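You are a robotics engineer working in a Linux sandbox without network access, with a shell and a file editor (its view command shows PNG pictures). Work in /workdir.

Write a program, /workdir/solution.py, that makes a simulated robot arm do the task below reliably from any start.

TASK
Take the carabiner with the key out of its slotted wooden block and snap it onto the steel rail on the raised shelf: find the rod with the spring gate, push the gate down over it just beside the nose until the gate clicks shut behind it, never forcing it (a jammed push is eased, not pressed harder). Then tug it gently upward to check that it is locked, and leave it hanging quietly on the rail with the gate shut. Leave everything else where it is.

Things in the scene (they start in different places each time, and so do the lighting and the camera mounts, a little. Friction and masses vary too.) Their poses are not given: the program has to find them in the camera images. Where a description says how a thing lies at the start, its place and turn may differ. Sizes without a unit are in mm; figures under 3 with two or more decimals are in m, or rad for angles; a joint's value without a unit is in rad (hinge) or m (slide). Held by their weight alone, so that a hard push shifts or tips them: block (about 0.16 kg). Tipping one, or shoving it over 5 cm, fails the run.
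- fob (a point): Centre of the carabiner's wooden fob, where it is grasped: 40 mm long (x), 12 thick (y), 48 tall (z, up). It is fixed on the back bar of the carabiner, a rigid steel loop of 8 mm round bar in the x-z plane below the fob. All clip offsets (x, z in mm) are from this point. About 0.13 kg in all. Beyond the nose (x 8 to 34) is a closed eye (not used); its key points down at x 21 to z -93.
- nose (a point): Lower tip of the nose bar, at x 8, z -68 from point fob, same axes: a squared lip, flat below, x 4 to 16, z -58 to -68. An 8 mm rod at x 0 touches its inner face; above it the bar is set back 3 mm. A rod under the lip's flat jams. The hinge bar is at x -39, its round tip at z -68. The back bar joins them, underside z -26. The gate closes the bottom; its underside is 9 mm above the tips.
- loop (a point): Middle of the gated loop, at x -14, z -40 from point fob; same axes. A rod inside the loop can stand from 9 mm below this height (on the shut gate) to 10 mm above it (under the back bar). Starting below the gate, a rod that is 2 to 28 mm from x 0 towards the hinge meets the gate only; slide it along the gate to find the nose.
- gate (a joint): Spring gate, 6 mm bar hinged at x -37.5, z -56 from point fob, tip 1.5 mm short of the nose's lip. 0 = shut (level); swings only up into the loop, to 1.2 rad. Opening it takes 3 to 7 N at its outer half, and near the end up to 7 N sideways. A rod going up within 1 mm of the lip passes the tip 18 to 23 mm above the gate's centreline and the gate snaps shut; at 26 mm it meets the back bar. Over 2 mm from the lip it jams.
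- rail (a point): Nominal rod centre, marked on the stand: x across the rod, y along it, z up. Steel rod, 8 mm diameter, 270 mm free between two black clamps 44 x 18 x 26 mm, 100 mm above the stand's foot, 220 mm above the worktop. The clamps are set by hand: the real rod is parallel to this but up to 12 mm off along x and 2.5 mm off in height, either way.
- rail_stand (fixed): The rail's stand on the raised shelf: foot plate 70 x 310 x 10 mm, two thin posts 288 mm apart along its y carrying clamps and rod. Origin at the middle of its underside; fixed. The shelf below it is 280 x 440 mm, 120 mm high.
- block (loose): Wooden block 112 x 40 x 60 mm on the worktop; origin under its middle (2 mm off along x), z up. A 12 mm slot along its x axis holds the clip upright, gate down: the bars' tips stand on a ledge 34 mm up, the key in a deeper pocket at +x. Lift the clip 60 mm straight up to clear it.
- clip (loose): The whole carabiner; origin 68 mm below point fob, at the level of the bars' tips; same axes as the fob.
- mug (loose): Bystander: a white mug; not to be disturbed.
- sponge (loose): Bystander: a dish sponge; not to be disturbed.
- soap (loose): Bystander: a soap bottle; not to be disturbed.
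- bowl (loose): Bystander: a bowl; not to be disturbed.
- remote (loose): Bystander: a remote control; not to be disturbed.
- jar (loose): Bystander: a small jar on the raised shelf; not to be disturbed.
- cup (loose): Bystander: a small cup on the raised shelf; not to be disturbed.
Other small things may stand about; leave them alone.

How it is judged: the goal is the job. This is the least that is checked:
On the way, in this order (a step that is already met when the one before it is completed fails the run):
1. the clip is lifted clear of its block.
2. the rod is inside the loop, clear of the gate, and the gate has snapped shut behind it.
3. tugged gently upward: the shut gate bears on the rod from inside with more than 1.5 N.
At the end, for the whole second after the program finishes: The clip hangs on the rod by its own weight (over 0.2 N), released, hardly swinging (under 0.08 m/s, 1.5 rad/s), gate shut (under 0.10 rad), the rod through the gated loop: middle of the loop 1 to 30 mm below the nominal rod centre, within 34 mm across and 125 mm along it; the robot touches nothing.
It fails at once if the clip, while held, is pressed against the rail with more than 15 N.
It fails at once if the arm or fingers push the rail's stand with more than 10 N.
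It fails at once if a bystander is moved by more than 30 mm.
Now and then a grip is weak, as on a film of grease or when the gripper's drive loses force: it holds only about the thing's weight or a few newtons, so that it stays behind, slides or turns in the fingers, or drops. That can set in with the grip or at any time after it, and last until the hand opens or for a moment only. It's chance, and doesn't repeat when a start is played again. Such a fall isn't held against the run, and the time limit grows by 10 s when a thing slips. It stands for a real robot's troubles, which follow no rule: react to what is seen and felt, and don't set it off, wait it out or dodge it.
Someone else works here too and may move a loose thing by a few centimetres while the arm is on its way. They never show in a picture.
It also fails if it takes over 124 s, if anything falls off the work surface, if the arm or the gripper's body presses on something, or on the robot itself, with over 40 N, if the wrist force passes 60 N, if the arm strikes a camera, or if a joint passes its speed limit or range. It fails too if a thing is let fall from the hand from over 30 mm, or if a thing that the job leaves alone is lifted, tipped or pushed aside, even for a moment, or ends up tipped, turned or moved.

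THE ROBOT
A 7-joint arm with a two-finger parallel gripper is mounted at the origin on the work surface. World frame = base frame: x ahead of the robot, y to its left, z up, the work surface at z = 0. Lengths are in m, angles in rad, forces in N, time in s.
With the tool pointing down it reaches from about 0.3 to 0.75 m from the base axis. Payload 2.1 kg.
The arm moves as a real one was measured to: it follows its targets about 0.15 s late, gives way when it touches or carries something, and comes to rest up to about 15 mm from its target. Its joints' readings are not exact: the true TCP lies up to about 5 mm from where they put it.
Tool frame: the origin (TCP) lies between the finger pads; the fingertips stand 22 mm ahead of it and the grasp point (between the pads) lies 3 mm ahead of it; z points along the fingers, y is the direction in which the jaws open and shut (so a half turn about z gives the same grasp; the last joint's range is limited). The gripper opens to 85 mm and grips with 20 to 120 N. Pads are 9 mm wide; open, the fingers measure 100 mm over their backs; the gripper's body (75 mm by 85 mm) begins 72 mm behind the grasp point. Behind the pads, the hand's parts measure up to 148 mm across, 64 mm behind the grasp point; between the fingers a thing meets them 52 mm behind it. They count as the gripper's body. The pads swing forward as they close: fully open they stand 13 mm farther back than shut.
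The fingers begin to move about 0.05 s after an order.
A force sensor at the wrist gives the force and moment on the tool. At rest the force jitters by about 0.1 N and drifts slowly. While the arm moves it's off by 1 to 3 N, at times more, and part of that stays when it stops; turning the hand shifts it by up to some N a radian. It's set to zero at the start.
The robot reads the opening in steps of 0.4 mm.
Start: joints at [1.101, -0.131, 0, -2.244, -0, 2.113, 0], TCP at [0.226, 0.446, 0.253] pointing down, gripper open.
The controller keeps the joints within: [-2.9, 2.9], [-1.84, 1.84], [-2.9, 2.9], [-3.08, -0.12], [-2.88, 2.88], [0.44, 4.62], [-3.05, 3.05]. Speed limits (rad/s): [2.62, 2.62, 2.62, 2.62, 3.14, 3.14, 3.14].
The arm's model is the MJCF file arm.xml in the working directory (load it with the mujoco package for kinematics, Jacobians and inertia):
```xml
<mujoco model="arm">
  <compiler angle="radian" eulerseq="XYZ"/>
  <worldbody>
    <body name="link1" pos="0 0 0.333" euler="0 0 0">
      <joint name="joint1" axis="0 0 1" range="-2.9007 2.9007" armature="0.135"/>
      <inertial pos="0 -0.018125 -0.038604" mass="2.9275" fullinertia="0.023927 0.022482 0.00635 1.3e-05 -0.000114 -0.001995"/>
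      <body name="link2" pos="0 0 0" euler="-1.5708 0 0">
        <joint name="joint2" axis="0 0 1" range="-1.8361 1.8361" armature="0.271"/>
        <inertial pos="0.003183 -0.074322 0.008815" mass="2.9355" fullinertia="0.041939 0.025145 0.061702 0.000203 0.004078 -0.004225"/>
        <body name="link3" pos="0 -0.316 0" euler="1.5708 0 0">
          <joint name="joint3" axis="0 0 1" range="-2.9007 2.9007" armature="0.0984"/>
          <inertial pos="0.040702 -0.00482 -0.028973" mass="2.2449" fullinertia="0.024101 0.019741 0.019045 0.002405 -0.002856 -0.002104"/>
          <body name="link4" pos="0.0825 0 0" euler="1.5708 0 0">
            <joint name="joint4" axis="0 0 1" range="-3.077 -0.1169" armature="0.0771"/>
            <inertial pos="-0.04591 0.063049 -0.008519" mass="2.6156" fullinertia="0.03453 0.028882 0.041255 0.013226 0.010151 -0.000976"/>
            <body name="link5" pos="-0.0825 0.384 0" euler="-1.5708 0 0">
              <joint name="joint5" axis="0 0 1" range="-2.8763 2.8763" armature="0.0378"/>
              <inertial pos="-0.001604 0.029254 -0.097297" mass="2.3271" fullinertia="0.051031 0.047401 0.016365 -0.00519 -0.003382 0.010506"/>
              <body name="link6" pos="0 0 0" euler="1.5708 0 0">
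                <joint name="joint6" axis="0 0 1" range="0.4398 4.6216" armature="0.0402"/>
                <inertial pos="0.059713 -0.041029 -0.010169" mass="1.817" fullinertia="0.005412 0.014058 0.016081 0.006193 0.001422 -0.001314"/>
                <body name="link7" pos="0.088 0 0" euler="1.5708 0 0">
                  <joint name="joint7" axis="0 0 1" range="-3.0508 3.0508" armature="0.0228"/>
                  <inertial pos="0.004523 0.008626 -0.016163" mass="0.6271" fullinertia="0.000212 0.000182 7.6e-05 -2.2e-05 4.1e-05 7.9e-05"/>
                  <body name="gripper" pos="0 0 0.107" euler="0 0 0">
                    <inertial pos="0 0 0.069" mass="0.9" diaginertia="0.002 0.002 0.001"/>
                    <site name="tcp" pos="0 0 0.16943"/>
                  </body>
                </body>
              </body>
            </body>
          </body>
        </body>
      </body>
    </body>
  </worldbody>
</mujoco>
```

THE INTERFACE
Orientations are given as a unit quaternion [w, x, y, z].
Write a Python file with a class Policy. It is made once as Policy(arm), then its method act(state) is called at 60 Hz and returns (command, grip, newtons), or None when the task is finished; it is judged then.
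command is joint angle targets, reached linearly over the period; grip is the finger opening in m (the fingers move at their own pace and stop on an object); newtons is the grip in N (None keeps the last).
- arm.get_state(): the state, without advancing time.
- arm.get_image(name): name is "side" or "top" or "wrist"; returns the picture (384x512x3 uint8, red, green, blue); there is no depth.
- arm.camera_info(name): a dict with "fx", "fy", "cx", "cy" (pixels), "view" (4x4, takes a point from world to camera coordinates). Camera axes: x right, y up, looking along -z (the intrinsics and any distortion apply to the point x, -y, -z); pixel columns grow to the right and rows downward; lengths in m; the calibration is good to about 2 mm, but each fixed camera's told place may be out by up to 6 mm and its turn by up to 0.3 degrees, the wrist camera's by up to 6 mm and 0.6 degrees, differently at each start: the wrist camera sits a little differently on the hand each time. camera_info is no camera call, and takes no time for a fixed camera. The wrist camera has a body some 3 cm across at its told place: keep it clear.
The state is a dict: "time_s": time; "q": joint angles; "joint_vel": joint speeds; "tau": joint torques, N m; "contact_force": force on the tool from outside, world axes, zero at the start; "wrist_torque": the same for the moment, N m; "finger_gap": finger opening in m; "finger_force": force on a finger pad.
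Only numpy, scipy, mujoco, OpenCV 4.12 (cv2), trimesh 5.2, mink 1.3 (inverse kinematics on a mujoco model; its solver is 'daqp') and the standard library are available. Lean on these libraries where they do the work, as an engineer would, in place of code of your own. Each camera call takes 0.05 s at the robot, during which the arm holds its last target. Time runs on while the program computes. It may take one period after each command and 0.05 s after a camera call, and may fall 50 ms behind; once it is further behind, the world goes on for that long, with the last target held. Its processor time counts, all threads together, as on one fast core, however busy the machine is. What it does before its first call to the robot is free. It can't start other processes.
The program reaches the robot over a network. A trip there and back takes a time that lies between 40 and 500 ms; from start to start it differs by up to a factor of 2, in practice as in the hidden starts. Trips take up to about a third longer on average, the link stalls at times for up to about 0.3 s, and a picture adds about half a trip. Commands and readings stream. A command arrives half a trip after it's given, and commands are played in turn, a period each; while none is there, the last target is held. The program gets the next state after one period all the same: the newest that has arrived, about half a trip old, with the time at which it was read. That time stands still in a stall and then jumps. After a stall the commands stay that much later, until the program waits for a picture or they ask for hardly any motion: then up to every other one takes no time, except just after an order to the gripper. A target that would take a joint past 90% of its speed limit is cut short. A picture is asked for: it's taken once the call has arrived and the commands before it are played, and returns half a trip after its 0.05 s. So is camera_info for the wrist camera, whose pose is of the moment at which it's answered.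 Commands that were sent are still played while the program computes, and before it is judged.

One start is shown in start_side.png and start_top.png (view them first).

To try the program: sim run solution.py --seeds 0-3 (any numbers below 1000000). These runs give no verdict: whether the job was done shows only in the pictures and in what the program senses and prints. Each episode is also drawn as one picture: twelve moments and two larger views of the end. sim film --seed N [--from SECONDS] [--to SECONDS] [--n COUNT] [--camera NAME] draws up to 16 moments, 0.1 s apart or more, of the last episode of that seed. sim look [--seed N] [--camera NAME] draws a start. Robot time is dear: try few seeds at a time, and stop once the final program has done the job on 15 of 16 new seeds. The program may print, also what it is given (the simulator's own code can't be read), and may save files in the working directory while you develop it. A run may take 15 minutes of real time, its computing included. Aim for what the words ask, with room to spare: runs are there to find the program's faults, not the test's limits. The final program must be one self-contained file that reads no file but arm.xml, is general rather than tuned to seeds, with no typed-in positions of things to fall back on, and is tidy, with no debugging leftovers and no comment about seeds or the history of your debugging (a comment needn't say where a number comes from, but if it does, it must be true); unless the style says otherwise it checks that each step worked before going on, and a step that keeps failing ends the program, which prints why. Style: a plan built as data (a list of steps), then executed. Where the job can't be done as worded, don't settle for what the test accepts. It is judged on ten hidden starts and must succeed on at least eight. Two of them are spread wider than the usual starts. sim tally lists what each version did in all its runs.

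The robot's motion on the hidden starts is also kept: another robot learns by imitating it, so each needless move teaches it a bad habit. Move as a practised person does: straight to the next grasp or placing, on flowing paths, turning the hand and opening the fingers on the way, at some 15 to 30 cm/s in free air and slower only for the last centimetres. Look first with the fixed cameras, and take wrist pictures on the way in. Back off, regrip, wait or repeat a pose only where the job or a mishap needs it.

```bash
cd /workdir; ls -la; sim --help; nproc; python -V
```

View /workdir/start_side.png

View /workdir/start_top.png

```text
total 548
drwxr-xr-x  3 agent agent   4096 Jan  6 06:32 .
drwxr-xr-x 23 root  root    4096 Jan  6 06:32 ..
-rw-r--r--  1 agent agent   2522 Jan  1  1970 arm.xml
drwxr-xr-x  2 agent agent   4096 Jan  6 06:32 pics
-rw-r--r--  1 agent agent 252224 Jan  1  1970 start_side.png
-rw-r--r--  1 agent agent 289931 Jan  1  1970 start_top.png
usage: sim [-h] {run,look,film,tally} ...

positional arguments:
  {run,look,film,tally}

options:
  -h, --help            show this help message and exit
4
Python 3.13.15
```

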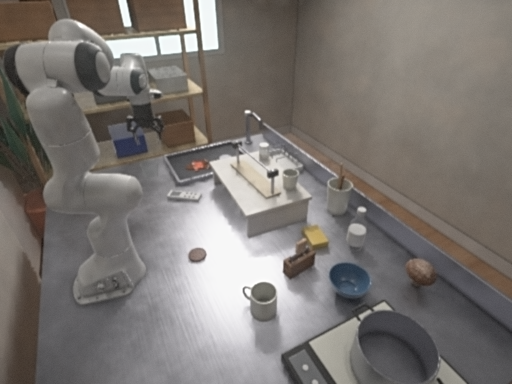

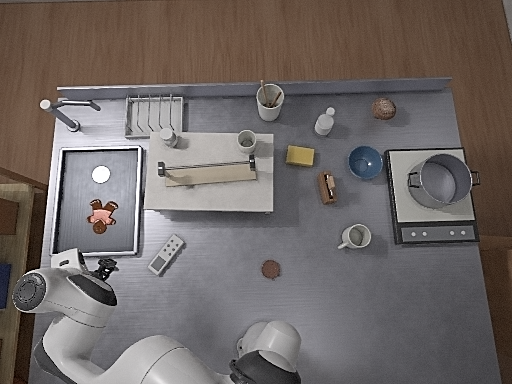

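```bash
cd /workdir; for c in run look film tally; do sim $c --help; done; ls pics; sim tally; sim look --seed 1; sim look --seed 2 --camera top; ls -la pics
```

```text
usage: sim run [-h] [--seeds SEEDS] [--film] program

positional arguments:
  program

options:
  -h, --help     show this help message and exit
  --seeds SEEDS
  --film
usage: sim look [-h] [--seed SEED] [--camera CAMERA]

options:
  -h, --help       show this help message and exit
  --seed SEED
  --camera CAMERA
usage: sim film [-h] [--seed SEED] [--from START] [--to STOP] [--n N]
                [--camera CAMERA]

options:
  -h, --help       show this help message and exit
  --seed SEED
  --from START
  --to STOP
  --n N
  --camera CAMERA
usage: sim tally [-h] [program]

positional arguments:
  program

options:
  -h, --help  show this help message and exit
no runs yet
picture: /workdir/pics/look_1.png
picture: /workdir/pics/look_2.png
total 548
drwxr-xr-x 2 agent agent   4096 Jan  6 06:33 .
drwxr-xr-x 3 agent agent   4096 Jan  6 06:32 ..
-rw-r--r-- 1 agent agent 258463 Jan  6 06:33 look_1.png
-rw-r--r-- 1 agent agent 289987 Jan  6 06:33 look_2.png
```

View /workdir/pics/look_1.png

View /workdir/pics/look_2.png

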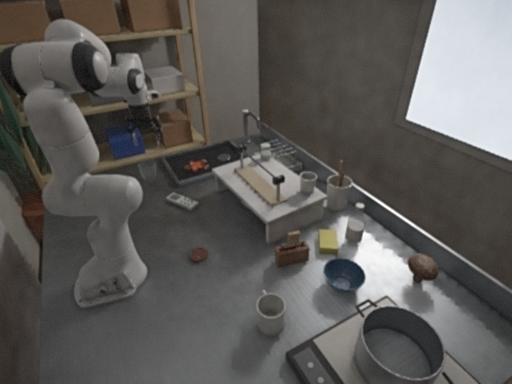

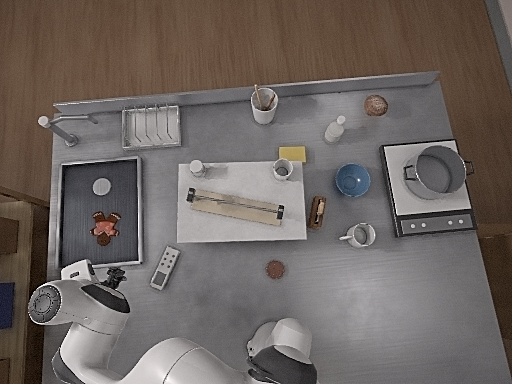

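```bash
cd /workdir; mkdir -p data dev; cat > dev/cap.py <<'E'
import numpy as np, pickle, time, os
class Policy:
    def __init__(s, arm): s.arm=arm
    def act(s, st):
        d={'st':st}
        for n in ('side','top','wrist'):
            d[n]=s.arm.get_image(n); d[n+'_i']=s.arm.camera_info(n)
            print(n, s.arm.get_state()['time_s'])
        k=len([f for f in os.listdir('/workdir/data') if f.startswith('cap')])
        pickle.dump(d,open('/workdir/data/cap_%d.pkl'%int(d['top'].sum()),'wb'))
        print(int(d['top'].sum()))
        print(st); print(d['side_i'],d['top_i'],d['wrist_i'])
        return None
E
time sim run dev/cap.py --seeds 0-1; ls data pics
```

```text
seed 0: ran (2.67 s)
  peaks (forces smoothed over 0.04 s; joint_speed as a share of its limit): {'wrist_N': 0.06, 'joint_speed': 0.0}
  printed:
    side 0.2667
    top 0.6333
    wrist 1.2417
    61969550
    {'time_s': 0.0, 'q': array([ 1.10099861e+00, -1.29168443e-01,  2.94905170e-06, -2.24367168e+00,
           -2.20415720e-07,  2.11275459e+00,  2.99822643e-06]), 'joint_vel': array([-1.03001928e-03, -7.08875320e-04, -1.09121266e-03, -2.65173899e-04,
            3.79002242e-04,  1.36559368e-03, -1.25449717e-06]), 'tau': array([-2.33254649e-02, -2.67827540e+01, -1.00726711e-01,  2.34364607e+01,
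            6.84779892e-01,  2.46332212e+00, -1.26909776e-02]), 'contact_force': array([0., 0., 0.]), 'wrist_torque': array([-0.00280404, -0.00181376, -0.00421772]), 'finger_force': 0.0, 'finger_gap': 0.085272}
    {'fx': 314.5656694496321, 'fy': 314.5656694496321, 'cx': 256.5421706290219, 'cy': 192.24392969648403, 'view': array([[ 0.88817495, -0.45944934,  0.00718009, -0.46127893],
           [ 0.25184363,  0.4997972 ,  0.82872042, -0.25634255],
           [-0.38434364, -0.73424046,  0.55961675, -1.05293815],
           [ 0.        ,  0.        ,  0.        ,  1.        ]])} {'fx': 341.31893218738264, 'fy': 341.31893218738264, 'cx': 256.5884006435353, 'cy': 189.5146254392604, 'view': array([[-0.02393769, -0.99971074, -0.00232845,  0.02169101],
           [ 0.97339964, -0.02383842,  0.22787028, -0.54058809],
           [-0.22785988,  0.00318817,  0.97368871, -1.16563943],
           [ 0.        ,  0.        ,  0.        ,  1.        ]])} {'fx': 385.1291622738444, 'fy': 385.1291622738444, 'cx': 251.7606233493941, 'cy': 191.96656978942727, 'view': array([[-8.91412249e-01,  4.53192968e-01,  5.79779663e-04,
             1.11333305e-02],
           [-4.33748185e-01, -8.52793027e-01, -2.90872076e-01,
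             5.15210905e-01],
           [-1.31326748e-01, -2.59538410e-01,  9.56761778e-01,
            -2.63972656e-01],
           [ 0.00000000e+00,  0.00000000e+00,  0.00000000e+00,
             1.00000000e+00]])}
seed 1: ran (2.83 s)
  peaks (forces smoothed over 0.04 s; joint_speed as a share of its limit): {'wrist_N': 0.06, 'joint_speed': 0.0}
  printed:
    side 0.2917
    top 0.6917
    wrist 1.4167
    62670463
    {'time_s': 0.0, 'q': array([ 1.10100045e+00, -1.29166752e-01,  3.76211563e-07, -2.24367351e+00,
            3.00738395e-07,  2.11275947e+00, -6.48300941e-07]), 'joint_vel': array([-0.00087156, -0.00030645,  0.00097615,  0.00067224,  0.00051502,
            0.00054308,  0.00030919]), 'tau': array([-2.00059281e-02, -2.67580535e+01, -8.88522770e-02,  2.34658639e+01,
            7.06782790e-01,  2.47280885e+00, -1.30777211e-02]), 'contact_force': array([0., 0., 0.]), 'wrist_torque': array([ 0.00416209, -0.00952266,  0.00281738]), 'finger_force': 0.0, 'finger_gap': 0.085272}
    {'fx': 314.5656694496321, 'fy': 314.5656694496321, 'cx': 256.5421706290219, 'cy': 192.24392969648403, 'view': array([[ 0.8787597 , -0.47675371, -0.02207462, -0.44387212],
           [ 0.28805209,  0.49292789,  0.82100432, -0.2782591 ],
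           [-0.38053566, -0.72782415,  0.57049507, -1.05492652],
           [ 0.        ,  0.        ,  0.        ,  1.        ]])} {'fx': 341.31893218738264, 'fy': 341.31893218738264, 'cx': 256.5884006435353, 'cy': 189.5146254392604, 'view': array([[-3.86466665e-02, -9.99213832e-01, -8.84047776e-03,
             4.34459797e-02],
           [ 9.71380616e-01, -3.96422007e-02,  2.34196915e-01,
            -5.34633191e-01],
           [-2.34363253e-01,  4.63461346e-04,  9.72148986e-01,
            -1.18739273e+00],
           [ 0.00000000e+00,  0.00000000e+00,  0.00000000e+00,
             1.00000000e+00]])} {'fx': 385.1291622738444, 'fy': 385.1291622738444, 'cx': 251.7606233493941, 'cy': 191.96656978942727, 'view': array([[-8.91412331e-01,  4.53192806e-01,  5.79719590e-04,
             1.11305213e-02],
           [-4.33747994e-01, -8.52793073e-01, -2.90872226e-01,
             5.15210913e-01],
           [-1.31326820e-01, -2.59538542e-01,  9.56761732e-01,
            -2.63971183e-01],
           [ 0.00000000e+00,  0.00000000e+00,  0.00000000e+00,
             1.00000000e+00]])}
2 run
data:
cap_61969550.pkl
cap_62670463.pkl

pics:
look_1.png
look_2.png

real	0m5.001s
user	0m0.033s
sys	0m0.000s
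```

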